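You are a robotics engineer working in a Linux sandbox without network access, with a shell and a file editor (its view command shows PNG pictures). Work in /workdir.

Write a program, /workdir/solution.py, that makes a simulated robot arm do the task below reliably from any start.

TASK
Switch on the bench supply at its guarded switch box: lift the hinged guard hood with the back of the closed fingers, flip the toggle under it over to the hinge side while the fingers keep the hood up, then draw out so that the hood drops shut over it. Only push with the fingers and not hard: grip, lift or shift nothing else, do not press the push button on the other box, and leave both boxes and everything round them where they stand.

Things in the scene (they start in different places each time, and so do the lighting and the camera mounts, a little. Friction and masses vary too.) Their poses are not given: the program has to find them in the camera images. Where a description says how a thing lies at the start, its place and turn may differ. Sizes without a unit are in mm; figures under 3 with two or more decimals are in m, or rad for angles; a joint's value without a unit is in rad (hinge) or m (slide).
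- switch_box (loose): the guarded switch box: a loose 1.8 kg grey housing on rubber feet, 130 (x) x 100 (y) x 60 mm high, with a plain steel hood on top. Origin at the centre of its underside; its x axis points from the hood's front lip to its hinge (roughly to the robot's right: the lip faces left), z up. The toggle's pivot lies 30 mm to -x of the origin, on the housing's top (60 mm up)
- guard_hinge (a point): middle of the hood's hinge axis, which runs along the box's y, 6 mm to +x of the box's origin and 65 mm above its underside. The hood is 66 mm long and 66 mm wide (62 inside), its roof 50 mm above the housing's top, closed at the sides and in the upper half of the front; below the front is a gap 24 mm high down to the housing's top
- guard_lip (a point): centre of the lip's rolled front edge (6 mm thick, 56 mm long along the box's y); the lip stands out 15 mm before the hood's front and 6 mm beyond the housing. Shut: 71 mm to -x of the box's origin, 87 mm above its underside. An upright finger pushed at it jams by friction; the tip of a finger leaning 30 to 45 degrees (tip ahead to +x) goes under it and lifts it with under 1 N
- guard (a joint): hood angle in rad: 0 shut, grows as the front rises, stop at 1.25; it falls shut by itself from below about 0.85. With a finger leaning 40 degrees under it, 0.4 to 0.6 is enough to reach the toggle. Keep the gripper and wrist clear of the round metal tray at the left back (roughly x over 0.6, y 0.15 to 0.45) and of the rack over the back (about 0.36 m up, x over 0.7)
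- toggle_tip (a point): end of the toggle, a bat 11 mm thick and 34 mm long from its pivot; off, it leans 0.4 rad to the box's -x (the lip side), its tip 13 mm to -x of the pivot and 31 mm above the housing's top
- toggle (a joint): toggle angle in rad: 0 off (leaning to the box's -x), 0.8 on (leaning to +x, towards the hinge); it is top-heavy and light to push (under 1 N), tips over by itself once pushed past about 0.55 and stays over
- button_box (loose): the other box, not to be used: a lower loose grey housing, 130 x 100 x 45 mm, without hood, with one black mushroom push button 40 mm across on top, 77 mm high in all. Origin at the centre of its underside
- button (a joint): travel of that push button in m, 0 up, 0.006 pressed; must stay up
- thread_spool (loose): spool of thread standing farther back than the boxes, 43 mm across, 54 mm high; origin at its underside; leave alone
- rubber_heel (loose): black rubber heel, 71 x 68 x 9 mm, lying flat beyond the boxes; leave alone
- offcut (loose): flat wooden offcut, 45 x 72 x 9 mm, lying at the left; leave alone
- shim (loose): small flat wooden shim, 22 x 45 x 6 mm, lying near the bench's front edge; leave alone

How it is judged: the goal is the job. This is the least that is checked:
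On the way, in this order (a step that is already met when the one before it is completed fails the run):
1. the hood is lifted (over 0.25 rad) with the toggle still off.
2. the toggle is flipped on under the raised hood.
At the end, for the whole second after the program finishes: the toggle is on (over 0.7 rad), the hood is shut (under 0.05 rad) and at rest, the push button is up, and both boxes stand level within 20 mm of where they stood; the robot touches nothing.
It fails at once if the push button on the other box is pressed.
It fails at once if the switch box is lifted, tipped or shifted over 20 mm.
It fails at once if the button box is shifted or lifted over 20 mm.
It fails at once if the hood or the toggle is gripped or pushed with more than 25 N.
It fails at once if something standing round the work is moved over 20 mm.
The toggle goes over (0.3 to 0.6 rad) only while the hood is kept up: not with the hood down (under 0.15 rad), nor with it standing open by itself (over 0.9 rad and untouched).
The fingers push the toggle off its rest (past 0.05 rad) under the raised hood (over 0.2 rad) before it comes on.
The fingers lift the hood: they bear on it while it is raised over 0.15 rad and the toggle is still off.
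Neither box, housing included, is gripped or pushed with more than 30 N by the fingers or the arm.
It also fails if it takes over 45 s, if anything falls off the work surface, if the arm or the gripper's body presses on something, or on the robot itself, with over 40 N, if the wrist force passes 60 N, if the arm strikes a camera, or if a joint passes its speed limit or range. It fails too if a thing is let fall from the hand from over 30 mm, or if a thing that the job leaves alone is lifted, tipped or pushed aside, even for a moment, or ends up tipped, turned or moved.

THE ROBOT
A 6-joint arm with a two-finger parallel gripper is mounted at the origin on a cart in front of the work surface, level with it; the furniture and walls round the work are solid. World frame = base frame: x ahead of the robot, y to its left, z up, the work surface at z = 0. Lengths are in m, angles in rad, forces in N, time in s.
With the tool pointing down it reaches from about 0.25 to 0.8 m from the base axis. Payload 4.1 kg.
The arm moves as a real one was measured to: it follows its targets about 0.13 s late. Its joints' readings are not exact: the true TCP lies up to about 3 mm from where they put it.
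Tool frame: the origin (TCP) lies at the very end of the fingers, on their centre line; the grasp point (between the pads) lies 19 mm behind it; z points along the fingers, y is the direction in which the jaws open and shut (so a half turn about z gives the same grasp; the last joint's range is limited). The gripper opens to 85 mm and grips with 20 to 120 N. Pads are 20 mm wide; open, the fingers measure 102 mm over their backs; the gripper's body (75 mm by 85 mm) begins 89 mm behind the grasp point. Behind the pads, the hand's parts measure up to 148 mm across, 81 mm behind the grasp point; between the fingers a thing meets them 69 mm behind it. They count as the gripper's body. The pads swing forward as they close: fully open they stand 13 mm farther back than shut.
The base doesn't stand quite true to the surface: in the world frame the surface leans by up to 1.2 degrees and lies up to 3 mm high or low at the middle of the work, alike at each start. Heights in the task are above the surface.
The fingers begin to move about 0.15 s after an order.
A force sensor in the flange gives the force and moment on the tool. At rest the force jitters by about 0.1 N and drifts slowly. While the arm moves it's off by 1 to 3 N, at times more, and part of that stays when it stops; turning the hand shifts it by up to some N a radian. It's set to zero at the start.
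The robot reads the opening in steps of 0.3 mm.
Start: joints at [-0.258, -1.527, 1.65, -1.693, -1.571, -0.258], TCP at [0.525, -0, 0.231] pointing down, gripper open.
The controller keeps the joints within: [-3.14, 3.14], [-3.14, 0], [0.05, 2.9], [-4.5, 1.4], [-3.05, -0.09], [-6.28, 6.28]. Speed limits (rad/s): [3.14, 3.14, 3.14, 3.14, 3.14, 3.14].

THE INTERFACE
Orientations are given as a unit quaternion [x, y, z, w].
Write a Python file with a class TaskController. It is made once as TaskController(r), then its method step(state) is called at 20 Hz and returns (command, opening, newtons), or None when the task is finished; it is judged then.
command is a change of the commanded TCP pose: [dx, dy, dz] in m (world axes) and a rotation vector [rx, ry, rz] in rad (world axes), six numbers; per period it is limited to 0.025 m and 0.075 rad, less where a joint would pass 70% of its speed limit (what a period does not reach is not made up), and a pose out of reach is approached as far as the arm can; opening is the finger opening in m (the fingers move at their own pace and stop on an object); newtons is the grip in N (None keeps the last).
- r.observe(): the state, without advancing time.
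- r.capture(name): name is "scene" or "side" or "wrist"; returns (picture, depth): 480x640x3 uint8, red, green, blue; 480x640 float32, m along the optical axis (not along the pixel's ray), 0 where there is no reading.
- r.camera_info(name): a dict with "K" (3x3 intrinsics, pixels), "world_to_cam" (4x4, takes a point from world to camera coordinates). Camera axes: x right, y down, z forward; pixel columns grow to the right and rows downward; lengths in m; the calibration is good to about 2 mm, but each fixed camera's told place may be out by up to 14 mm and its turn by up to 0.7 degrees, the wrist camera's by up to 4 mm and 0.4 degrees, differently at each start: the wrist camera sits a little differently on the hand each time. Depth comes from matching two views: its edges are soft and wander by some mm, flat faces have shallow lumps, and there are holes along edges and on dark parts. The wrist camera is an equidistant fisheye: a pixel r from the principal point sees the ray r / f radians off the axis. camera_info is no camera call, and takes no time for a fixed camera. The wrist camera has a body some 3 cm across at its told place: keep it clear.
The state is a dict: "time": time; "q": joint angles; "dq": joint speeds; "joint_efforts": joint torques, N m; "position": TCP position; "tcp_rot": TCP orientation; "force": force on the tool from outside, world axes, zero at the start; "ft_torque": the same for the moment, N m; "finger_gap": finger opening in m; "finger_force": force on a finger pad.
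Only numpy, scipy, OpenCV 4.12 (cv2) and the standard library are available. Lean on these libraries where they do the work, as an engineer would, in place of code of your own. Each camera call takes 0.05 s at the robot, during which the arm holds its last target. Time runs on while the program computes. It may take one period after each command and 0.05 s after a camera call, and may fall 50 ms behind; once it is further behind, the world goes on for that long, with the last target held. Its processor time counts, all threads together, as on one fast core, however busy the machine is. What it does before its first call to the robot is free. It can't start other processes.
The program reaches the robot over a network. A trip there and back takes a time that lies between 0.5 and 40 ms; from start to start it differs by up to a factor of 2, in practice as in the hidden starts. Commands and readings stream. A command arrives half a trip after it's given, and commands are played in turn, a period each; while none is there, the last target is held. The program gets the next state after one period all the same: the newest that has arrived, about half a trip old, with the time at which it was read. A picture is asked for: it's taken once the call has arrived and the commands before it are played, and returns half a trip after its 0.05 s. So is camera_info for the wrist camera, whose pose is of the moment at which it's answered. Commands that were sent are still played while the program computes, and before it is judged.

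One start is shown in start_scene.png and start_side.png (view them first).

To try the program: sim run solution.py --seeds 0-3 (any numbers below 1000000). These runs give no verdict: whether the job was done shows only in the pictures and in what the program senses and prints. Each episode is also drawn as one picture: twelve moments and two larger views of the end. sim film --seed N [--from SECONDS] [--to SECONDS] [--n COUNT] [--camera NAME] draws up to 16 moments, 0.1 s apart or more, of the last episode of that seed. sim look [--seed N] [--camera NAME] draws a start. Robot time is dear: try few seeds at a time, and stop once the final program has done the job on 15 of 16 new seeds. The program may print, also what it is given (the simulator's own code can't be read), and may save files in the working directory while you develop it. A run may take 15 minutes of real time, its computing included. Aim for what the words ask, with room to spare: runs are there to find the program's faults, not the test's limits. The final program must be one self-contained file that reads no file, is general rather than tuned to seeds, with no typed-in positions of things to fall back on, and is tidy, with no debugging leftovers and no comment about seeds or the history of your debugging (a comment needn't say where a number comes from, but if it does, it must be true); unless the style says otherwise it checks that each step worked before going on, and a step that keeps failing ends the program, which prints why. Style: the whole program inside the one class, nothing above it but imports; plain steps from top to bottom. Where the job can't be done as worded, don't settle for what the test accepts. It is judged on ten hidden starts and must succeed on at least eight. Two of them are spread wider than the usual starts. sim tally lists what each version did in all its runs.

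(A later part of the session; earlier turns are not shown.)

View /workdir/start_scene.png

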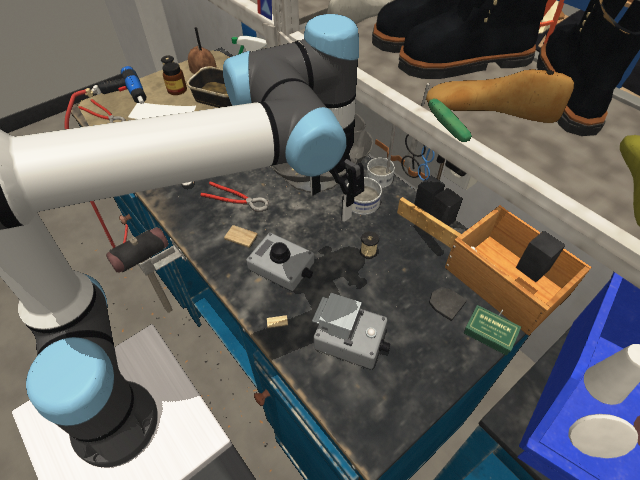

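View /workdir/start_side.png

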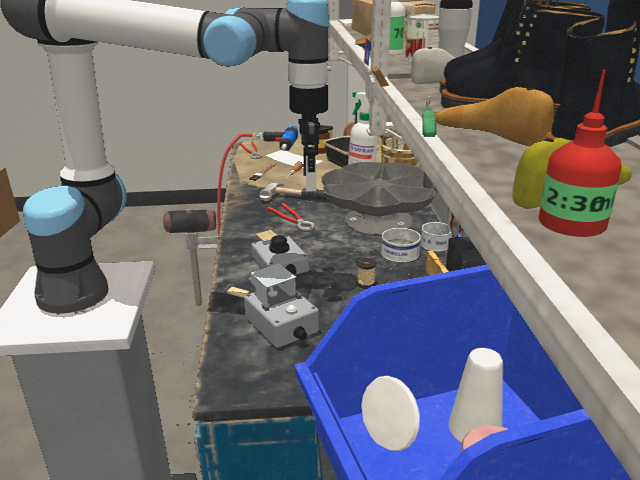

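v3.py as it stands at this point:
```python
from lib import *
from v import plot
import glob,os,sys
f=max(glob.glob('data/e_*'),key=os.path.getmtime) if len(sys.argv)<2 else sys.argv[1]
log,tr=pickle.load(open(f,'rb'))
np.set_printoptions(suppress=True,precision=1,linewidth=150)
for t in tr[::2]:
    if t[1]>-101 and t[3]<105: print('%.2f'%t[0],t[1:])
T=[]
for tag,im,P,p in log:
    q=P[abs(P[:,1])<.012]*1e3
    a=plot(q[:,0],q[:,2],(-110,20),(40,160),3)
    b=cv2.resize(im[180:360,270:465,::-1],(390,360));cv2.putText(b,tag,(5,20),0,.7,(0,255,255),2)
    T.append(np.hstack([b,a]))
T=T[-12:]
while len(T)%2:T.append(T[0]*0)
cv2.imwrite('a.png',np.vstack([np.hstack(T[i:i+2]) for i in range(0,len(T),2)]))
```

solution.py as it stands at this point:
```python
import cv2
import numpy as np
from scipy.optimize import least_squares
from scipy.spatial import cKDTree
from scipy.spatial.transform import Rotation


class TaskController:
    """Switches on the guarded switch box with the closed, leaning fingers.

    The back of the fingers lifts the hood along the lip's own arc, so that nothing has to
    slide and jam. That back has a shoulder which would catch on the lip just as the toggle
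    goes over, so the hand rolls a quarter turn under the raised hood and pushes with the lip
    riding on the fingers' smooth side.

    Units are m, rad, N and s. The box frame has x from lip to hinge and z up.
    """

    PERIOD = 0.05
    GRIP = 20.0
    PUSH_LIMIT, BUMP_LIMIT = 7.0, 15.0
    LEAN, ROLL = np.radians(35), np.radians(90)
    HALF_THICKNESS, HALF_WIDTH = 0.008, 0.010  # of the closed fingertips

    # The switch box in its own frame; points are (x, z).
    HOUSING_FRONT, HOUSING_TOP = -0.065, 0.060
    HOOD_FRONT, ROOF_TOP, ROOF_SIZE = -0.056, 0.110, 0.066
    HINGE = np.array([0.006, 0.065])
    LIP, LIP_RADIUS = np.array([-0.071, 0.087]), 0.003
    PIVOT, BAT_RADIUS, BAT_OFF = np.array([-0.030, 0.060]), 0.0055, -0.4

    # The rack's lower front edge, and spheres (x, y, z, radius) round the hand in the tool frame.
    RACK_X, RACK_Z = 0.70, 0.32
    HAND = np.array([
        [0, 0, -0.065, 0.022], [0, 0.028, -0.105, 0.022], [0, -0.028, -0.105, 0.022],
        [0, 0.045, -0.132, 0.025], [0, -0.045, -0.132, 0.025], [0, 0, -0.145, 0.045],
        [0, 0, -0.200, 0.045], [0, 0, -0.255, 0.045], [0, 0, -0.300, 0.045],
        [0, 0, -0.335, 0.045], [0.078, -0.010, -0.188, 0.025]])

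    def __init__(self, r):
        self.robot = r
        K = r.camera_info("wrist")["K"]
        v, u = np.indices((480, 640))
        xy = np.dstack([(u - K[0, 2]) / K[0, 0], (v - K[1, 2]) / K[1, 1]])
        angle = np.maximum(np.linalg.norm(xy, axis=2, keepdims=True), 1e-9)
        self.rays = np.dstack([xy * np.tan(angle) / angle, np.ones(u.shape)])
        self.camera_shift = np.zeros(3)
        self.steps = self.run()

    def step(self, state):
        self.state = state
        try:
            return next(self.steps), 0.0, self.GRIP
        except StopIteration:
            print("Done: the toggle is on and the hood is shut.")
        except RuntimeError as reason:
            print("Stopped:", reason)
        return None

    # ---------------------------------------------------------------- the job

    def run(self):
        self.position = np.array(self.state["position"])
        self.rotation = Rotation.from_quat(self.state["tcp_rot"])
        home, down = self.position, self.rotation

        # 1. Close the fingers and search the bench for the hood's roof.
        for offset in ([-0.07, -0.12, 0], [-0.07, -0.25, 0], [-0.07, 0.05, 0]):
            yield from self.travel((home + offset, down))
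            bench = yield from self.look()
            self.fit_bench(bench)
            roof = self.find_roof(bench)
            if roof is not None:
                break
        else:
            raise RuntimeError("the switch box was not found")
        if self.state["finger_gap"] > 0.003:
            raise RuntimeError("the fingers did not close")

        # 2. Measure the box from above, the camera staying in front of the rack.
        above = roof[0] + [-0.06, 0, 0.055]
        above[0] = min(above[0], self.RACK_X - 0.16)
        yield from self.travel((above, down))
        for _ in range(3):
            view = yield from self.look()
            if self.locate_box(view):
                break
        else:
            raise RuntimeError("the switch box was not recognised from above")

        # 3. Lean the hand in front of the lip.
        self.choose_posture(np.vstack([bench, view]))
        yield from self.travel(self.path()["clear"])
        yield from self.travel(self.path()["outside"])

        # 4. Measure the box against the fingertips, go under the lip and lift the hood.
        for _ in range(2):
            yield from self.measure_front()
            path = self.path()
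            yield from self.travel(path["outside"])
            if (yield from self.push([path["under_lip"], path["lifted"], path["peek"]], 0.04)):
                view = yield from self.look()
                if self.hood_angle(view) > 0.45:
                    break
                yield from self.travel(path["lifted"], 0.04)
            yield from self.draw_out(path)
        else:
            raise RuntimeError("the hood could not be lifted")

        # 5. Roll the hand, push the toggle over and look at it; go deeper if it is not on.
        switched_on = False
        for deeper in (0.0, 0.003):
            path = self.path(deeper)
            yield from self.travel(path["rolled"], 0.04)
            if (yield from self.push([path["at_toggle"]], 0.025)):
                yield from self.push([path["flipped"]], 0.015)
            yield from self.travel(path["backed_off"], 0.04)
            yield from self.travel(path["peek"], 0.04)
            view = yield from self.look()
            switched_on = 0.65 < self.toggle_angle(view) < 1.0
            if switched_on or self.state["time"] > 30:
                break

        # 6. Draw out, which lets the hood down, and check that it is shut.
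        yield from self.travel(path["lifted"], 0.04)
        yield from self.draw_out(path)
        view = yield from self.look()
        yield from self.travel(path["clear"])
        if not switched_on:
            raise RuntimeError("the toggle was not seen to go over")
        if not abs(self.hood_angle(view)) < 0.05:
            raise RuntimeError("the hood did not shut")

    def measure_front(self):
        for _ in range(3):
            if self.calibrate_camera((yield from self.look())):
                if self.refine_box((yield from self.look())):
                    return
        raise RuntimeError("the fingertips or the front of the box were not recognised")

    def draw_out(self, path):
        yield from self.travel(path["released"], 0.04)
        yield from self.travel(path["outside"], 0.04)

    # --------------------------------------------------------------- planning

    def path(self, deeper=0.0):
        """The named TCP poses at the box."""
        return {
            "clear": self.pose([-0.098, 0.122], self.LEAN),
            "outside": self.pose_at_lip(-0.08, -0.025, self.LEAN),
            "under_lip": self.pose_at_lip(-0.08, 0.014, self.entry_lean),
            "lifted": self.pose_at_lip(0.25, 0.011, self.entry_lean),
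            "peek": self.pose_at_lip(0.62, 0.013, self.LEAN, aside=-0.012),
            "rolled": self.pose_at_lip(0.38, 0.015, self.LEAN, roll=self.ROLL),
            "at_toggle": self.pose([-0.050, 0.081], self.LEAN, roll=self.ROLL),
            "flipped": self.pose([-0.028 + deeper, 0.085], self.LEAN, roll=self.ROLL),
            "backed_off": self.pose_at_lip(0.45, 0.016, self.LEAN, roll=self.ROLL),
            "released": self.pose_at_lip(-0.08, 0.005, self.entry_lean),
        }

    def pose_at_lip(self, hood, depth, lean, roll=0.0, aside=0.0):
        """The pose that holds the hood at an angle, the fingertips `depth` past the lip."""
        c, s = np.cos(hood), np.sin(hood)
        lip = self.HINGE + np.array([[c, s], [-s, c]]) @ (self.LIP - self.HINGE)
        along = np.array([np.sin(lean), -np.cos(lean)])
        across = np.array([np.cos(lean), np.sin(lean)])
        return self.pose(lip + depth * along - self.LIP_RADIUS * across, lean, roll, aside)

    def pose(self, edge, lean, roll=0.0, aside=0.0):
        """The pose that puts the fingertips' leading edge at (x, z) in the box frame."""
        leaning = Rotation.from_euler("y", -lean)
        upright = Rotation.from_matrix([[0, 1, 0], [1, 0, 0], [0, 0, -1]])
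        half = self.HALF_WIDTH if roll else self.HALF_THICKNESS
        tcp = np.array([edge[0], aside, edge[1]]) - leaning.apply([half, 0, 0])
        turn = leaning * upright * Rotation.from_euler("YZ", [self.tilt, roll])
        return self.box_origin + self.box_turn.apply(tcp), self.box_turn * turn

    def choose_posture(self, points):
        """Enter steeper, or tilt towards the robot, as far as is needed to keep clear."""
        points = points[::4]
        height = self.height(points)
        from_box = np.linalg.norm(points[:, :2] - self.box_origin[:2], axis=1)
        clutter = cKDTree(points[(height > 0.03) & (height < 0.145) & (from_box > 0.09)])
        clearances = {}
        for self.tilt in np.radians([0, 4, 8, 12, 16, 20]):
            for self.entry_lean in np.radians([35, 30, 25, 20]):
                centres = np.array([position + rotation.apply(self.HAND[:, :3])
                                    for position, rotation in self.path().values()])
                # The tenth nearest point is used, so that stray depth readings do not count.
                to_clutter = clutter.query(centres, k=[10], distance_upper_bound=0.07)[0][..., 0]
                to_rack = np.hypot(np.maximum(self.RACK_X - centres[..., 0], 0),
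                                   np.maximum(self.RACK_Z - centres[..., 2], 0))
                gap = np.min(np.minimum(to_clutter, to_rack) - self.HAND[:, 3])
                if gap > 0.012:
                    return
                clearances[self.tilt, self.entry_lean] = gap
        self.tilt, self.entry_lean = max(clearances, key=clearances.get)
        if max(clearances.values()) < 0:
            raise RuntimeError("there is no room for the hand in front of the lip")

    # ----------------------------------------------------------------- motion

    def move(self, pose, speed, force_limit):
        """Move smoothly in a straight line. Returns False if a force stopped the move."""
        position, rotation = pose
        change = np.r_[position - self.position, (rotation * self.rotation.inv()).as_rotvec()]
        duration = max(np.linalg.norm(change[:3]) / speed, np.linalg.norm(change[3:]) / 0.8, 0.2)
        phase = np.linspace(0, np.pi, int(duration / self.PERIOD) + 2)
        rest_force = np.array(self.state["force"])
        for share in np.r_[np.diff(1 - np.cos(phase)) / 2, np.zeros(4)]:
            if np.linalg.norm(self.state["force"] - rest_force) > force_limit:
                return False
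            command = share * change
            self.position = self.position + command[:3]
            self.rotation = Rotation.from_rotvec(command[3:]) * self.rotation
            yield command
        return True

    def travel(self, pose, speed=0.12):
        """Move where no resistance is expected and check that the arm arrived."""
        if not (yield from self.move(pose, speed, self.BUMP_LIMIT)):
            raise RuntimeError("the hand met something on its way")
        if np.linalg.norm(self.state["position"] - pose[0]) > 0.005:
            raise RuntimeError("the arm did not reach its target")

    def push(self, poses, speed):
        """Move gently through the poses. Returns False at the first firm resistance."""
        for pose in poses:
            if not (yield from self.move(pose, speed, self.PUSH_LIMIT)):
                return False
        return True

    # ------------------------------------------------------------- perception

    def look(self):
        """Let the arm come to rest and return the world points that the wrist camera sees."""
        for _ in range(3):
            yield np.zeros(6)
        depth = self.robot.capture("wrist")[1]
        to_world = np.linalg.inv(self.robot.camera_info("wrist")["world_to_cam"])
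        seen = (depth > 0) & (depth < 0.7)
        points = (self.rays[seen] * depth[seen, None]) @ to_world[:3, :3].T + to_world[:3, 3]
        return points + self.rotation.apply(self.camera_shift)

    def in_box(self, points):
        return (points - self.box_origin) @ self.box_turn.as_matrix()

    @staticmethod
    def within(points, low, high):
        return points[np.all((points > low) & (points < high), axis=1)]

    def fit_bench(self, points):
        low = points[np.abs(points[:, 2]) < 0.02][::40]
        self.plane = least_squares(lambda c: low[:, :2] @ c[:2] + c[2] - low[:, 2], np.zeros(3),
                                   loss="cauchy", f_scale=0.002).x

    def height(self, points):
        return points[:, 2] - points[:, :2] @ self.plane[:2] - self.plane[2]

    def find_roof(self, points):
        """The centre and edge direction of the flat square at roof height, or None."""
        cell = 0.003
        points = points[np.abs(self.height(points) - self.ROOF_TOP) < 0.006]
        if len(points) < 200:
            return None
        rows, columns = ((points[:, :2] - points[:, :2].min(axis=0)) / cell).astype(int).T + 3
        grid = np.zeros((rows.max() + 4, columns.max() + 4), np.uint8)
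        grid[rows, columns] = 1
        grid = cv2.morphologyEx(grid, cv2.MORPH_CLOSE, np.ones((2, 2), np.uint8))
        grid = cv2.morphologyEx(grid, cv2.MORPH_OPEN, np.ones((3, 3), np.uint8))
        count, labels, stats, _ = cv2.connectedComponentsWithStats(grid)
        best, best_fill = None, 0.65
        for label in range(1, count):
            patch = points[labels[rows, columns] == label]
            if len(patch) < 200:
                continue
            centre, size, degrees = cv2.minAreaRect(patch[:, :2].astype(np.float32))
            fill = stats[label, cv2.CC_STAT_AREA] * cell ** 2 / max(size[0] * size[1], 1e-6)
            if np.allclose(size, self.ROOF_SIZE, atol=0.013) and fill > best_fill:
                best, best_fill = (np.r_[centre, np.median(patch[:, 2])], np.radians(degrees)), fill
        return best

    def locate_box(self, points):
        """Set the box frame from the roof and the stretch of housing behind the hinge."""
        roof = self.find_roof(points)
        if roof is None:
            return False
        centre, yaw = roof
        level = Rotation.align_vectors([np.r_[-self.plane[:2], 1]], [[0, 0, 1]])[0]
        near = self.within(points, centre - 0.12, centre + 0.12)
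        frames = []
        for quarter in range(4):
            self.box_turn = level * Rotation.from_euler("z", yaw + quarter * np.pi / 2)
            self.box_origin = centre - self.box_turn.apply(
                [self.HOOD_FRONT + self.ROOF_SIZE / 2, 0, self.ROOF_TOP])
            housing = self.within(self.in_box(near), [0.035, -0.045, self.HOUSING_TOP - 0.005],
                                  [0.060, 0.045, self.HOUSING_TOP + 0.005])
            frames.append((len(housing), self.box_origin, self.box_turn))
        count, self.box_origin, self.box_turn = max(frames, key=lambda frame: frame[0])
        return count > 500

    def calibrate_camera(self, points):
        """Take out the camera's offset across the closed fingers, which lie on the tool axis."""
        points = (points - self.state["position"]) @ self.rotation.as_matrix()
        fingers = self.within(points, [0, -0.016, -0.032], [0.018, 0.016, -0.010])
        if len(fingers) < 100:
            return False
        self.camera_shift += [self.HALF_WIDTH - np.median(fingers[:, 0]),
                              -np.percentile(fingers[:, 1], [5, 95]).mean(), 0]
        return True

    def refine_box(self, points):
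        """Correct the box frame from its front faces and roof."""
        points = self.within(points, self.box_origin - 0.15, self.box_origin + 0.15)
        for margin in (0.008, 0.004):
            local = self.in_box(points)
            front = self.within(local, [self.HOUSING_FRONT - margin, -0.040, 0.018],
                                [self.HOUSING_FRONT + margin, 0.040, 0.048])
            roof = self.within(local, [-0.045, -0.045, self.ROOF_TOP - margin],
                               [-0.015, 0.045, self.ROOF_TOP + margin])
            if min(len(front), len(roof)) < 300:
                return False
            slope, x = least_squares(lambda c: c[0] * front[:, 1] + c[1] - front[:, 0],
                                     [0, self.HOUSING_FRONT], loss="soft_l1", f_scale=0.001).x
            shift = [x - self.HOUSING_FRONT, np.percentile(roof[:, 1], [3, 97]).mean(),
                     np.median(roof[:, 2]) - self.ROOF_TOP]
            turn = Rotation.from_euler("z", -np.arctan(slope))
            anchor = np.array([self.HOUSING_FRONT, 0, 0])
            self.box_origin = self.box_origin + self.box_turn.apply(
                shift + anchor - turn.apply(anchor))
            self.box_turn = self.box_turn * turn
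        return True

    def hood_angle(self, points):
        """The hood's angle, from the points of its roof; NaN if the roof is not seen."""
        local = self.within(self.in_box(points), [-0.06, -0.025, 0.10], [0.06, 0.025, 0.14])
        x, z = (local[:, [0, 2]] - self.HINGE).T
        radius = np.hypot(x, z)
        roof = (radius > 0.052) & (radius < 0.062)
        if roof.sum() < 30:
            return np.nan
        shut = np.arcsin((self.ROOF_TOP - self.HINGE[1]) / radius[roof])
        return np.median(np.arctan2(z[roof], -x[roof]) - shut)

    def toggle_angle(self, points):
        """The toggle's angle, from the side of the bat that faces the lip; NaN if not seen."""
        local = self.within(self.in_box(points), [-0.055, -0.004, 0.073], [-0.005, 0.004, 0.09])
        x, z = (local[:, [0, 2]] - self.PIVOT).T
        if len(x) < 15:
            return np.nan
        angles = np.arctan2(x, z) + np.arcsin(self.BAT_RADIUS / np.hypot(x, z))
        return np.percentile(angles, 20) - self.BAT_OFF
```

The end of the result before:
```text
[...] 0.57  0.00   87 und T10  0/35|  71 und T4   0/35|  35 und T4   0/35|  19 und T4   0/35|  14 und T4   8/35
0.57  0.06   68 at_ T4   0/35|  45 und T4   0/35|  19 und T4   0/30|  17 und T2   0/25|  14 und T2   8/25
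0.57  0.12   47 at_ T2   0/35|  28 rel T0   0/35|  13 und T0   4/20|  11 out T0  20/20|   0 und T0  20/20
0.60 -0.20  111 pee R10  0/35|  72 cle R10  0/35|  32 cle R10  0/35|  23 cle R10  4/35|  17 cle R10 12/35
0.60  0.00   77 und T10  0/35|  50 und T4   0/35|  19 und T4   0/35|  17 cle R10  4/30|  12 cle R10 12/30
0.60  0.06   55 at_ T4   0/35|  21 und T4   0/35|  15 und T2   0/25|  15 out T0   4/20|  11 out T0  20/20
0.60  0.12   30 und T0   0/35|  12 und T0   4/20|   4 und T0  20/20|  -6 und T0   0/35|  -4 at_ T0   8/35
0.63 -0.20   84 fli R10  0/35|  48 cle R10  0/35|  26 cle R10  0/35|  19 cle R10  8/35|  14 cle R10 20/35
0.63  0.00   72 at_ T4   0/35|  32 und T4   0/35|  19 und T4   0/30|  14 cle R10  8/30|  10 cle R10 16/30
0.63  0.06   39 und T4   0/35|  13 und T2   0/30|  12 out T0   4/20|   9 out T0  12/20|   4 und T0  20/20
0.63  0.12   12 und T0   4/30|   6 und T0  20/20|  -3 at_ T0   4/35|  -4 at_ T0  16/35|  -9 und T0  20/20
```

```bash
cd /workdir; sed -i 's/(\[-0.07, -0.12, 0\], \[-0.07, -0.25, 0\], \[-0.07, 0.05, 0\])/([-0.045, -0.10, 0.05], [0, 0.04, 0.05], [-0.09, -0.22, 0.05])/' solution.py; sed 's/for deeper in (0.0, 0.003)/for deeper in (-0.004, 0.006)/; s/if switched_on or self.state/if self.state/' solution.py | cat - hook.txt > dev.py; sim run dev.py --seeds 48; python3 v3.py | awk -F'[][ ]+' '$2>-42'
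```

```text
seed 48: ran (32.4 s, 0.18 s of it while the program computed)
  peaks (forces smoothed over 0.04 s; joint_speed as a share of its limit): {'wrist_N': 4.85, 'joint_speed': 0.4}
  printed:
    refine True [ 0.597  0.137 -0.003] yaw -48.1 d [ 1.  -1.3 -0.9] 0.3 shift [-2.3  1.2  0. ] tilt [ 0. 35.]
    t 10.6 hood 0.611 toggle 0.08
    t 18.6 toggle 0.83
    t 27.4 toggle 0.91
    t 31.0 hood -0.001 toggle -0.17
    Done: the toggle is on and the hood is shut.
    F 1.6 0.7 1.6 2.1 2.1 3.2 1.5 1.6 1.3 2.7 3.7 2.8 4.4 5.4 2.7 1.3 1.2 1.8 2.1
seed 48 drawn, picture: /workdir/pics/film_12_48.png
1 run
15.22 [-40.9   0.   79.1  -0.6  -1.    1. ]
15.32 [-40.4   0.   79.2  -0.7  -1.2   0.2]
15.42 [-40.3   0.   79.2  -0.6  -1.4   0.3]
15.52 [-40.3   0.   79.3  -0.4  -1.8   0.6]
15.62 [-40.9  -0.1  80.1   0.1  -2.    0.1]
23.19 [-40.6   0.   77.8  -0.8  -1.6   0.5]
23.29 [-38.4   0.   78.1  -0.5  -0.7   1. ]
23.39 [-36.4   0.   78.4  -0.6  -1.1   0.4]
23.49 [-34.6   0.   78.6  -0.9  -1.2   0.7]
23.59 [-33.4   0.   78.6  -5.7  -1.8   0.7]
23.69 [-32.3   0.1  78.7  -4.9  -1.5   0.4]
23.79 [-31.5   0.1  78.8  -5.1  -1.3  -0.3]
23.89 [-30.9   0.   78.9  -4.9  -1.3  -0.7]
23.99 [-30.7   0.   78.9  -5.2  -1.2  -0.2]
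24.09 [-30.7   0.   78.9  -5.4  -1.1  -0.7]
24.19 [-30.9   0.   79.   -4.   -1.5  -0.7]
24.29 [-31.8  -0.   80.2  -0.9  -1.9  -0.1]
24.39 [-34.5  -0.   82.4  -0.   -2.1   0.3]
24.49 [-38.5  -0.   85.4  -0.3  -1.8  -0.1]
```

```bash
cd /workdir; python3 - <<'E'
s=open('solution.py').read()
s=s.replace("-0.028 + deeper","-0.029 + deeper").replace('self.state["time"] > 30','self.state["time"] > self.LAST_RETRY')
s=s.replace("    GRIP = 20.0\n","    LAST_RETRY = 28.0  # any later, a second push would not end in time\n    GRIP = 20.0\n")
s=s.replace("/ 0.8, 0.2)","/ 0.8, 0.4)")
s=s.replace('''        except StopIteration:
            print("Done: the toggle is on and the hood is shut.")
        except RuntimeError as reason:
            print("Stopped:", reason)
        return None
''','''        except StopIteration:
            return None
        except RuntimeError as reason:
            print("Stopped:", reason)
            return None
''')
s=s.replace('''        switched_on = False
''','').replace('''            view = yield from self.look()
            switched_on = 0.65 < self.toggle_angle(view) < 1.0
''','''            toggle = self.toggle_angle((yield from self.look()))
            switched_on = 0.7 < toggle < 1.0
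''').replace('''        view = yield from self.look()
        yield from self.travel(path["clear"])
''','''        hood = self.hood_angle((yield from self.look()))
        yield from self.travel(path["clear"])
''').replace('''        if not abs(self.hood_angle(view)) < 0.05:
            raise RuntimeError("the hood did not shut")
''','''        if not abs(hood) < 0.05:
            raise RuntimeError("the hood did not shut")
        print(f"Done: the toggle is on ({toggle:.2f} rad) and the hood is shut ({hood:.2f} rad).")
''').replace('''                view = yield from self.look()
                if self.hood_angle(view) > 0.45:
''','''                if self.hood_angle((yield from self.look())) > 0.45:
''')
open('solution.py','w').write(s)
E
sim run solution.py --seeds 31,33,35,37,39,49,64,67 | grep -v drawn
```

```text
seed 31: ran (23.0 s, 0.06 s of it while the program computed)
  peaks (forces smoothed over 0.04 s; joint_speed as a share of its limit): {'wrist_N': 1.19, 'joint_speed': 0.4}
  printed:
    Done: the toggle is on (0.81 rad) and the hood is shut (0.01 rad).
seed 33: ran (23.03 s)
  peaks (forces smoothed over 0.04 s; joint_speed as a share of its limit): {'wrist_N': 1.11, 'joint_speed': 0.45}
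  printed:
    Done: the toggle is on (0.82 rad) and the hood is shut (-0.00 rad).
seed 35: ran (23.07 s)
  peaks (forces smoothed over 0.04 s; joint_speed as a share of its limit): {'wrist_N': 1.55, 'joint_speed': 0.46}
  printed:
    Done: the toggle is on (0.81 rad) and the hood is shut (0.00 rad).
seed 37: ran (23.66 s, 0.06 s of it while the program computed)
  peaks (forces smoothed over 0.04 s; joint_speed as a share of its limit): {'wrist_N': 1.22, 'joint_speed': 0.4}
  printed:
    Done: the toggle is on (0.83 rad) and the hood is shut (0.00 rad).
seed 39: ran (22.85 s, 0.06 s of it while the program computed)
  peaks (forces smoothed over 0.04 s; joint_speed as a share of its limit): {'wrist_N': 1.29, 'joint_speed': 0.4}
  printed:
    Done: the toggle is on (0.83 rad) and the hood is shut (-0.00 rad).
seed 49: ran (23.67 s, 0.05 s of it while the program computed)
  peaks (forces smoothed over 0.04 s; joint_speed as a share of its limit): {'wrist_N': 1.34, 'joint_speed': 0.4}
  printed:
    Done: the toggle is on (0.81 rad) and the hood is shut (0.00 rad).
seed 64: ran (22.99 s, 0.07 s of it while the program computed)
  peaks (forces smoothed over 0.04 s; joint_speed as a share of its limit): {'wrist_N': 1.35, 'joint_speed': 0.45}
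  printed:
    Done: the toggle is on (0.82 rad) and the hood is shut (0.00 rad).
seed 67: ran (23.52 s, 0.07 s of it while the program computed)
  peaks (forces smoothed over 0.04 s; joint_speed as a share of its limit): {'wrist_N': 1.29, 'joint_speed': 0.39}
  printed:
    Done: the toggle is on (0.86 rad) and the hood is shut (0.00 rad).
8 run
```

```bash
cd /workdir; sim run solution.py --seeds 5000-5007; sim tally; cat solution.py
```

```text
seed 5000: ran (23.34 s, 0.07 s of it while the program computed)
  peaks (forces smoothed over 0.04 s; joint_speed as a share of its limit): {'wrist_N': 1.2, 'joint_speed': 0.39}
  printed:
    Done: the toggle is on (0.81 rad) and the hood is shut (0.00 rad).
seed 5001: ran (22.57 s, 0.06 s of it while the program computed)
  peaks (forces smoothed over 0.04 s; joint_speed as a share of its limit): {'wrist_N': 1.23, 'joint_speed': 0.39}
  printed:
    Done: the toggle is on (0.82 rad) and the hood is shut (0.00 rad).
seed 5002: ran (23.11 s, 0.07 s of it while the program computed)
  peaks (forces smoothed over 0.04 s; joint_speed as a share of its limit): {'wrist_N': 1.2, 'joint_speed': 0.39}
  printed:
    Done: the toggle is on (0.82 rad) and the hood is shut (0.01 rad).
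seed 5003: ran (23.63 s, 0.05 s of it while the program computed)
  peaks (forces smoothed over 0.04 s; joint_speed as a share of its limit): {'wrist_N': 1.4, 'joint_speed': 0.39}
  printed:
    Done: the toggle is on (0.81 rad) and the hood is shut (0.00 rad).
seed 5004: ran (22.49 s, 0.07 s of it while the program computed)
  peaks (forces smoothed over 0.04 s; joint_speed as a share of its limit): {'wrist_N': 1.07, 'joint_speed': 0.4}
  printed:
    Done: the toggle is on (0.80 rad) and the hood is shut (0.00 rad).
seed 5005: ran (22.43 s, 0.06 s of it while the program computed)
  peaks (forces smoothed over 0.04 s; joint_speed as a share of its limit): {'wrist_N': 1.35, 'joint_speed': 0.4}
  printed:
    Done: the toggle is on (0.82 rad) and the hood is shut (0.00 rad).
seed 5006: ran (23.31 s, 0.07 s of it while the program computed)
  peaks (forces smoothed over 0.04 s; joint_speed as a share of its limit): {'wrist_N': 1.26, 'joint_speed': 0.39}
  printed:
    Done: the toggle is on (0.82 rad) and the hood is shut (0.00 rad).
seed 5007: ran (22.96 s)
  peaks (forces smoothed over 0.04 s; joint_speed as a share of its limit): {'wrist_N': 1.38, 'joint_speed': 0.4}
  printed:
    Done: the toggle is on (0.80 rad) and the hood is shut (0.01 rad).
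seed 5000 drawn, picture: /workdir/pics/film_28_5000.png
seed 5001 drawn, picture: /workdir/pics/film_28_5001.png
seed 5002 drawn, picture: /workdir/pics/film_28_5002.png
seed 5003 drawn, picture: /workdir/pics/film_28_5003.png
seed 5004 drawn, picture: /workdir/pics/film_28_5004.png
seed 5005 drawn, picture: /workdir/pics/film_28_5005.png
seed 5006 drawn, picture: /workdir/pics/film_28_5006.png
seed 5007 drawn, picture: /workdir/pics/film_28_5007.png
8 run
version 1, probe.py: 2 runs, on seeds 0-1; peak wrist force 0 N, highest fall 0 mm, largest shift of a thing to be left alone 0 mm
version 2, probe.py: 3 runs, on seeds 1,10,19; peak wrist force 1 N, highest fall 0 mm, largest shift of a thing to be left alone 0 mm
version 3, dev.py: 1 runs, on seeds 11; peak wrist force 10 N, highest fall 0 mm, largest shift of a thing to be left alone 5 mm
version 4, dev.py: 1 runs, on seeds 19; peak wrist force 11 N, highest fall 0 mm, largest shift of a thing to be left alone 0 mm
version 5, dev.py: 1 runs, on seeds 19; peak wrist force 1 N, highest fall 0 mm, largest shift of a thing to be left alone 0 mm
version 6, dev.py: 3 runs, on seeds 11-12,19; peak wrist force 1 N, highest fall 0 mm, largest shift of a thing to be left alone 0 mm
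version 7, dev.py: 1 runs, on seeds 48; peak wrist force 5 N, highest fall 0 mm, largest shift of a thing to be left alone 3 mm
version 8, solution.py as it stands: 16 runs, on seeds 31,33,35,37,39,49,64,67,5000-5007; peak wrist force 2 N, highest fall 0 mm, largest shift of a thing to be left alone 0 mm
import cv2
import numpy as np
from scipy.optimize import least_squares
from scipy.spatial import cKDTree
from scipy.spatial.transform import Rotation


class TaskController:
    """Switches on the guarded switch box with the closed, leaning fingers.

    The back of the fingers lifts the hood along the lip's own arc, so that nothing has to
    slide and jam. That back has a shoulder which would catch on the lip just as the toggle
    goes over, so the hand rolls a quarter turn under the raised hood and pushes with the lip
    riding on the fingers' smooth side.

    Units are m, rad, N and s. The box frame has x from lip to hinge and z up.
    """

    PERIOD = 0.05
    LAST_RETRY = 28.0  # any later, a second push would not end in time
    GRIP = 20.0
    PUSH_LIMIT, BUMP_LIMIT = 7.0, 15.0
    LEAN, ROLL = np.radians(35), np.radians(90)
    HALF_THICKNESS, HALF_WIDTH = 0.008, 0.010  # of the closed fingertips

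    # The switch box in its own frame; points are (x, z).
    HOUSING_FRONT, HOUSING_TOP = -0.065, 0.060
    HOOD_FRONT, ROOF_TOP, ROOF_SIZE = -0.056, 0.110, 0.066
    HINGE = np.array([0.006, 0.065])
    LIP, LIP_RADIUS = np.array([-0.071, 0.087]), 0.003
    PIVOT, BAT_RADIUS, BAT_OFF = np.array([-0.030, 0.060]), 0.0055, -0.4

    # The rack's lower front edge, and spheres (x, y, z, radius) round the hand in the tool frame.
    RACK_X, RACK_Z = 0.70, 0.32
    HAND = np.array([
        [0, 0, -0.065, 0.022], [0, 0.028, -0.105, 0.022], [0, -0.028, -0.105, 0.022],
        [0, 0.045, -0.132, 0.025], [0, -0.045, -0.132, 0.025], [0, 0, -0.145, 0.045],
        [0, 0, -0.200, 0.045], [0, 0, -0.255, 0.045], [0, 0, -0.300, 0.045],
        [0, 0, -0.335, 0.045], [0.078, -0.010, -0.188, 0.025]])

    def __init__(self, r):
        self.robot = r
        K = r.camera_info("wrist")["K"]
        v, u = np.indices((480, 640))
        xy = np.dstack([(u - K[0, 2]) / K[0, 0], (v - K[1, 2]) / K[1, 1]])
        angle = np.maximum(np.linalg.norm(xy, axis=2, keepdims=True), 1e-9)
        self.rays = np.dstack([xy * np.tan(angle) / angle, np.ones(u.shape)])
        self.camera_shift = np.zeros(3)
        self.steps = self.run()

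    def step(self, state):
        self.state = state
        try:
            return next(self.steps), 0.0, self.GRIP
        except StopIteration:
            return None
        except RuntimeError as reason:
            print("Stopped:", reason)
            return None

    # ---------------------------------------------------------------- the job

    def run(self):
        self.position = np.array(self.state["position"])
        self.rotation = Rotation.from_quat(self.state["tcp_rot"])
        home, down = self.position, self.rotation

        # 1. Close the fingers and search the bench for the hood's roof.
        for offset in ([-0.045, -0.10, 0.05], [0, 0.04, 0.05], [-0.09, -0.22, 0.05]):
            yield from self.travel((home + offset, down))
            bench = yield from self.look()
            self.fit_bench(bench)
            roof = self.find_roof(bench)
            if roof is not None:
                break
        else:
            raise RuntimeError("the switch box was not found")
        if self.state["finger_gap"] > 0.003:
            raise RuntimeError("the fingers did not close")

        # 2. Measure the box from above, the camera staying in front of the rack.
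        above = roof[0] + [-0.06, 0, 0.055]
        above[0] = min(above[0], self.RACK_X - 0.16)
        yield from self.travel((above, down))
        for _ in range(3):
            view = yield from self.look()
            if self.locate_box(view):
                break
        else:
            raise RuntimeError("the switch box was not recognised from above")

        # 3. Lean the hand in front of the lip.
        self.choose_posture(np.vstack([bench, view]))
        yield from self.travel(self.path()["clear"])
        yield from self.travel(self.path()["outside"])

        # 4. Measure the box against the fingertips, go under the lip and lift the hood.
        for _ in range(2):
            yield from self.measure_front()
            path = self.path()
            yield from self.travel(path["outside"])
            if (yield from self.push([path["under_lip"], path["lifted"], path["peek"]], 0.04)):
                if self.hood_angle((yield from self.look())) > 0.45:
                    break
                yield from self.travel(path["lifted"], 0.04)
            yield from self.draw_out(path)
        else:
            raise RuntimeError("the hood could not be lifted")

        # 5. Roll the hand, push the toggle over and look at it; go deeper if it is not on.
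        for deeper in (0.0, 0.003):
            path = self.path(deeper)
            yield from self.travel(path["rolled"], 0.04)
            if (yield from self.push([path["at_toggle"]], 0.025)):
                yield from self.push([path["flipped"]], 0.015)
            yield from self.travel(path["backed_off"], 0.04)
            yield from self.travel(path["peek"], 0.04)
            toggle = self.toggle_angle((yield from self.look()))
            switched_on = 0.7 < toggle < 1.0
            if switched_on or self.state["time"] > self.LAST_RETRY:
                break

        # 6. Draw out, which lets the hood down, and check that it is shut.
        yield from self.travel(path["lifted"], 0.04)
        yield from self.draw_out(path)
        hood = self.hood_angle((yield from self.look()))
        yield from self.travel(path["clear"])
        if not switched_on:
            raise RuntimeError("the toggle was not seen to go over")
        if not abs(hood) < 0.05:
            raise RuntimeError("the hood did not shut")
        print(f"Done: the toggle is on ({toggle:.2f} rad) and the hood is shut ({hood:.2f} rad).")

    def measure_front(self):
        for _ in range(3):
            if self.calibrate_camera((yield from self.look())):
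                if self.refine_box((yield from self.look())):
                    return
        raise RuntimeError("the fingertips or the front of the box were not recognised")

    def draw_out(self, path):
        yield from self.travel(path["released"], 0.04)
        yield from self.travel(path["outside"], 0.04)

    # --------------------------------------------------------------- planning

    def path(self, deeper=0.0):
        """The named TCP poses at the box."""
        return {
            "clear": self.pose([-0.098, 0.122], self.LEAN),
            "outside": self.pose_at_lip(-0.08, -0.025, self.LEAN),
            "under_lip": self.pose_at_lip(-0.08, 0.014, self.entry_lean),
            "lifted": self.pose_at_lip(0.25, 0.011, self.entry_lean),
            "peek": self.pose_at_lip(0.62, 0.013, self.LEAN, aside=-0.012),
            "rolled": self.pose_at_lip(0.38, 0.015, self.LEAN, roll=self.ROLL),
            "at_toggle": self.pose([-0.050, 0.081], self.LEAN, roll=self.ROLL),
            "flipped": self.pose([-0.029 + deeper, 0.085], self.LEAN, roll=self.ROLL),
            "backed_off": self.pose_at_lip(0.45, 0.016, self.LEAN, roll=self.ROLL),
            "released": self.pose_at_lip(-0.08, 0.005, self.entry_lean),
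        }

    def pose_at_lip(self, hood, depth, lean, roll=0.0, aside=0.0):
        """The pose that holds the hood at an angle, the fingertips `depth` past the lip."""
        c, s = np.cos(hood), np.sin(hood)
        lip = self.HINGE + np.array([[c, s], [-s, c]]) @ (self.LIP - self.HINGE)
        along = np.array([np.sin(lean), -np.cos(lean)])
        across = np.array([np.cos(lean), np.sin(lean)])
        return self.pose(lip + depth * along - self.LIP_RADIUS * across, lean, roll, aside)

    def pose(self, edge, lean, roll=0.0, aside=0.0):
        """The pose that puts the fingertips' leading edge at (x, z) in the box frame."""
        leaning = Rotation.from_euler("y", -lean)
        upright = Rotation.from_matrix([[0, 1, 0], [1, 0, 0], [0, 0, -1]])
        half = self.HALF_WIDTH if roll else self.HALF_THICKNESS
        tcp = np.array([edge[0], aside, edge[1]]) - leaning.apply([half, 0, 0])
        turn = leaning * upright * Rotation.from_euler("YZ", [self.tilt, roll])
        return self.box_origin + self.box_turn.apply(tcp), self.box_turn * turn

    def choose_posture(self, points):
        """Enter steeper, or tilt towards the robot, as far as is needed to keep clear."""
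        points = points[::4]
        height = self.height(points)
        from_box = np.linalg.norm(points[:, :2] - self.box_origin[:2], axis=1)
        clutter = cKDTree(points[(height > 0.03) & (height < 0.145) & (from_box > 0.09)])
        clearances = {}
        for self.tilt in np.radians([0, 4, 8, 12, 16, 20]):
            for self.entry_lean in np.radians([35, 30, 25, 20]):
                centres = np.array([position + rotation.apply(self.HAND[:, :3])
                                    for position, rotation in self.path().values()])
                # The tenth nearest point is used, so that stray depth readings do not count.
                to_clutter = clutter.query(centres, k=[10], distance_upper_bound=0.07)[0][..., 0]
                to_rack = np.hypot(np.maximum(self.RACK_X - centres[..., 0], 0),
                                   np.maximum(self.RACK_Z - centres[..., 2], 0))
                gap = np.min(np.minimum(to_clutter, to_rack) - self.HAND[:, 3])
                if gap > 0.012:
                    return
                clearances[self.tilt, self.entry_lean] = gap
        self.tilt, self.entry_lean = max(clearances, key=clearances.get)
        if max(clearances.values()) < 0:
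            raise RuntimeError("there is no room for the hand in front of the lip")

    # ----------------------------------------------------------------- motion

    def move(self, pose, speed, force_limit):
        """Move smoothly in a straight line. Returns False if a force stopped the move."""
        position, rotation = pose
        change = np.r_[position - self.position, (rotation * self.rotation.inv()).as_rotvec()]
        duration = max(np.linalg.norm(change[:3]) / speed, np.linalg.norm(change[3:]) / 0.8, 0.4)
        phase = np.linspace(0, np.pi, int(duration / self.PERIOD) + 2)
        rest_force = np.array(self.state["force"])
        for share in np.r_[np.diff(1 - np.cos(phase)) / 2, np.zeros(4)]:
            if np.linalg.norm(self.state["force"] - rest_force) > force_limit:
                return False
            command = share * change
            self.position = self.position + command[:3]
            self.rotation = Rotation.from_rotvec(command[3:]) * self.rotation
            yield command
        return True

    def travel(self, pose, speed=0.12):
        """Move where no resistance is expected and check that the arm arrived."""
        if not (yield from self.move(pose, speed, self.BUMP_LIMIT)):
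            raise RuntimeError("the hand met something on its way")
        if np.linalg.norm(self.state["position"] - pose[0]) > 0.005:
            raise RuntimeError("the arm did not reach its target")

    def push(self, poses, speed):
        """Move gently through the poses. Returns False at the first firm resistance."""
        for pose in poses:
            if not (yield from self.move(pose, speed, self.PUSH_LIMIT)):
                return False
        return True

    # ------------------------------------------------------------- perception

    def look(self):
        """Let the arm come to rest and return the world points that the wrist camera sees."""
        for _ in range(3):
            yield np.zeros(6)
        depth = self.robot.capture("wrist")[1]
        to_world = np.linalg.inv(self.robot.camera_info("wrist")["world_to_cam"])
        seen = (depth > 0) & (depth < 0.7)
        points = (self.rays[seen] * depth[seen, None]) @ to_world[:3, :3].T + to_world[:3, 3]
        return points + self.rotation.apply(self.camera_shift)

    def in_box(self, points):
        return (points - self.box_origin) @ self.box_turn.as_matrix()

    @staticmethod
    def within(points, low, high):
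        return points[np.all((points > low) & (points < high), axis=1)]

    def fit_bench(self, points):
        low = points[np.abs(points[:, 2]) < 0.02][::40]
        self.plane = least_squares(lambda c: low[:, :2] @ c[:2] + c[2] - low[:, 2], np.zeros(3),
                                   loss="cauchy", f_scale=0.002).x

    def height(self, points):
        return points[:, 2] - points[:, :2] @ self.plane[:2] - self.plane[2]

    def find_roof(self, points):
        """The centre and edge direction of the flat square at roof height, or None."""
        cell = 0.003
        points = points[np.abs(self.height(points) - self.ROOF_TOP) < 0.006]
        if len(points) < 200:
            return None
        rows, columns = ((points[:, :2] - points[:, :2].min(axis=0)) / cell).astype(int).T + 3
        grid = np.zeros((rows.max() + 4, columns.max() + 4), np.uint8)
        grid[rows, columns] = 1
        grid = cv2.morphologyEx(grid, cv2.MORPH_CLOSE, np.ones((2, 2), np.uint8))
        grid = cv2.morphologyEx(grid, cv2.MORPH_OPEN, np.ones((3, 3), np.uint8))
        count, labels, stats, _ = cv2.connectedComponentsWithStats(grid)
        best, best_fill = None, 0.65
        for label in range(1, count):
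            patch = points[labels[rows, columns] == label]
            if len(patch) < 200:
                continue
            centre, size, degrees = cv2.minAreaRect(patch[:, :2].astype(np.float32))
            fill = stats[label, cv2.CC_STAT_AREA] * cell ** 2 / max(size[0] * size[1], 1e-6)
            if np.allclose(size, self.ROOF_SIZE, atol=0.013) and fill > best_fill:
                best, best_fill = (np.r_[centre, np.median(patch[:, 2])], np.radians(degrees)), fill
        return best

    def locate_box(self, points):
        """Set the box frame from the roof and the stretch of housing behind the hinge."""
        roof = self.find_roof(points)
        if roof is None:
            return False
        centre, yaw = roof
        level = Rotation.align_vectors([np.r_[-self.plane[:2], 1]], [[0, 0, 1]])[0]
        near = self.within(points, centre - 0.12, centre + 0.12)
        frames = []
        for quarter in range(4):
            self.box_turn = level * Rotation.from_euler("z", yaw + quarter * np.pi / 2)
            self.box_origin = centre - self.box_turn.apply(
                [self.HOOD_FRONT + self.ROOF_SIZE / 2, 0, self.ROOF_TOP])
            housing = self.within(self.in_box(near), [0.035, -0.045, self.HOUSING_TOP - 0.005],
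                                  [0.060, 0.045, self.HOUSING_TOP + 0.005])
            frames.append((len(housing), self.box_origin, self.box_turn))
        count, self.box_origin, self.box_turn = max(frames, key=lambda frame: frame[0])
        return count > 500

    def calibrate_camera(self, points):
        """Take out the camera's offset across the closed fingers, which lie on the tool axis."""
        points = (points - self.state["position"]) @ self.rotation.as_matrix()
        fingers = self.within(points, [0, -0.016, -0.032], [0.018, 0.016, -0.010])
        if len(fingers) < 100:
            return False
        self.camera_shift += [self.HALF_WIDTH - np.median(fingers[:, 0]),
                              -np.percentile(fingers[:, 1], [5, 95]).mean(), 0]
        return True

    def refine_box(self, points):
        """Correct the box frame from its front faces and roof."""
        points = self.within(points, self.box_origin - 0.15, self.box_origin + 0.15)
        for margin in (0.008, 0.004):
            local = self.in_box(points)
            front = self.within(local, [self.HOUSING_FRONT - margin, -0.040, 0.018],
                                [self.HOUSING_FRONT + margin, 0.040, 0.048])
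            roof = self.within(local, [-0.045, -0.045, self.ROOF_TOP - margin],
                               [-0.015, 0.045, self.ROOF_TOP + margin])
            if min(len(front), len(roof)) < 300:
                return False
            slope, x = least_squares(lambda c: c[0] * front[:, 1] + c[1] - front[:, 0],
                                     [0, self.HOUSING_FRONT], loss="soft_l1", f_scale=0.001).x
            shift = [x - self.HOUSING_FRONT, np.percentile(roof[:, 1], [3, 97]).mean(),
                     np.median(roof[:, 2]) - self.ROOF_TOP]
            turn = Rotation.from_euler("z", -np.arctan(slope))
            anchor = np.array([self.HOUSING_FRONT, 0, 0])
            self.box_origin = self.box_origin + self.box_turn.apply(
                shift + anchor - turn.apply(anchor))
            self.box_turn = self.box_turn * turn
        return True

    def hood_angle(self, points):
        """The hood's angle, from the points of its roof; NaN if the roof is not seen."""
        local = self.within(self.in_box(points), [-0.06, -0.025, 0.10], [0.06, 0.025, 0.14])
        x, z = (local[:, [0, 2]] - self.HINGE).T
        radius = np.hypot(x, z)
        roof = (radius > 0.052) & (radius < 0.062)
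        if roof.sum() < 30:
            return np.nan
        shut = np.arcsin((self.ROOF_TOP - self.HINGE[1]) / radius[roof])
        return np.median(np.arctan2(z[roof], -x[roof]) - shut)

    def toggle_angle(self, points):
        """The toggle's angle, from the side of the bat that faces the lip; NaN if not seen."""
        local = self.within(self.in_box(points), [-0.055, -0.004, 0.073], [-0.005, 0.004, 0.09])
        x, z = (local[:, [0, 2]] - self.PIVOT).T
        if len(x) < 15:
            return np.nan
        angles = np.arctan2(x, z) + np.arcsin(self.BAT_RADIUS / np.hypot(x, z))
        return np.percentile(angles, 20) - self.BAT_OFF
```

View /workdir/pics/film_28_5003.png

```bash
cd /workdir; rm -rf data dev.py probe.py off*.py v*.py lib.py exp.txt hook.txt a.png b.png __pycache__; ls; sim film --seed 5003 --from 8 --to 22 --n 16 --camera wrist
```

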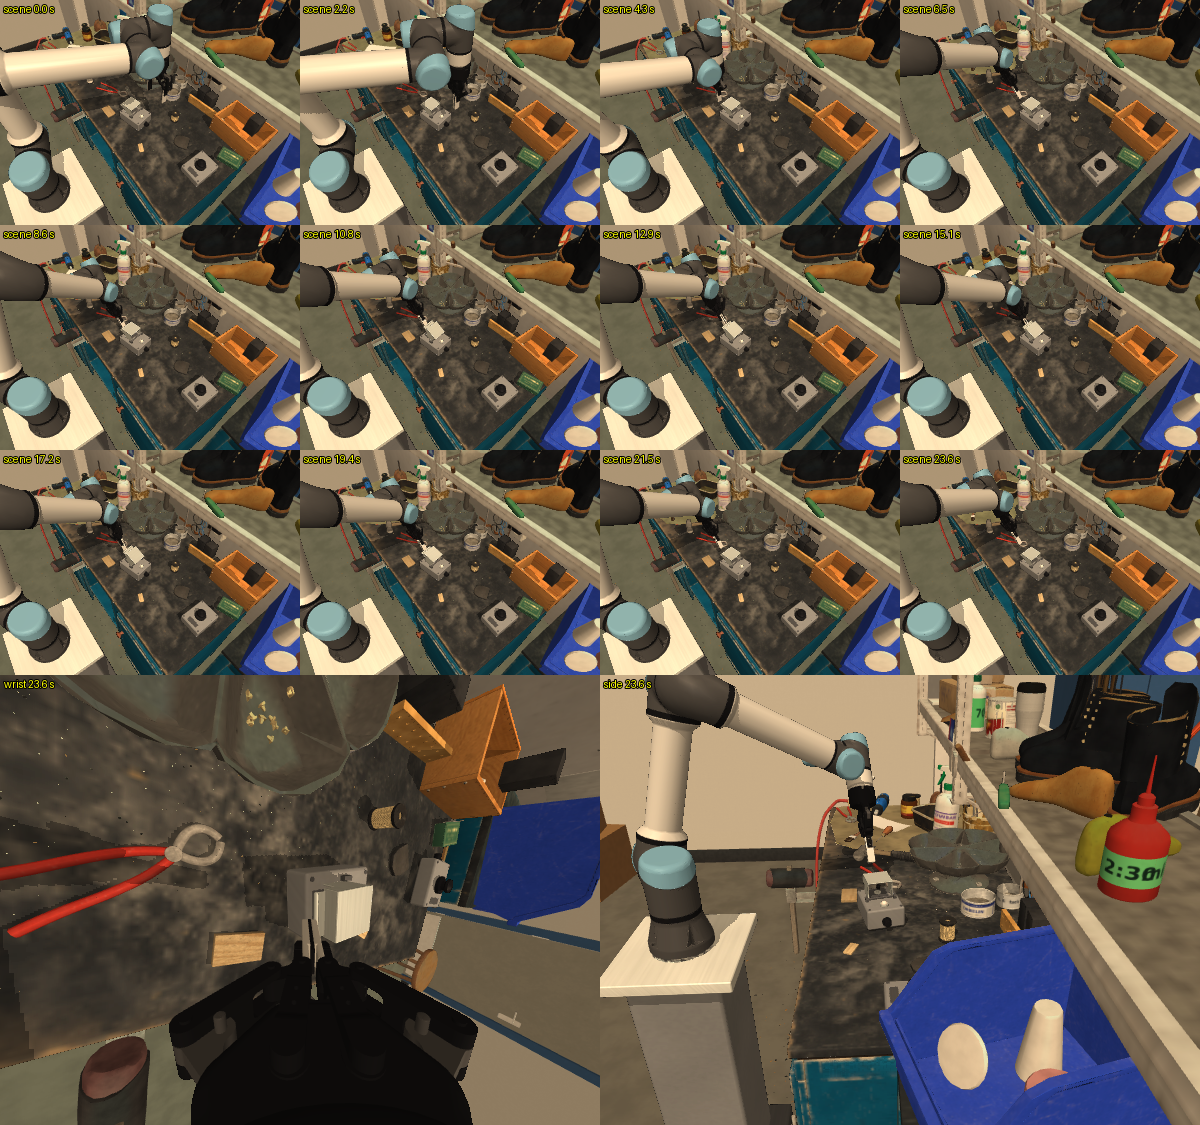

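```text
pics
solution.py
start_scene.png
start_side.png
picture: /workdir/pics/part_2_5003.png
```

View /workdir/pics/part_2_5003.png

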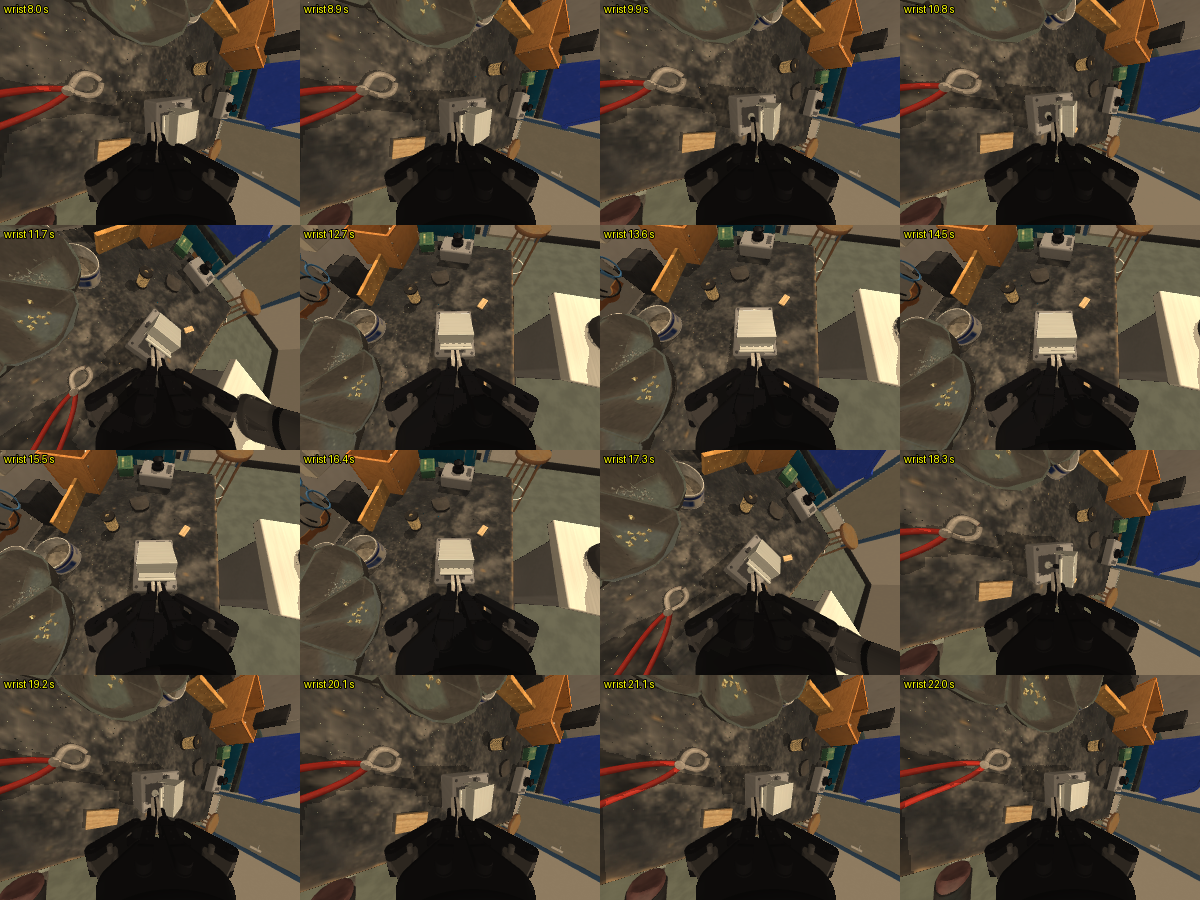

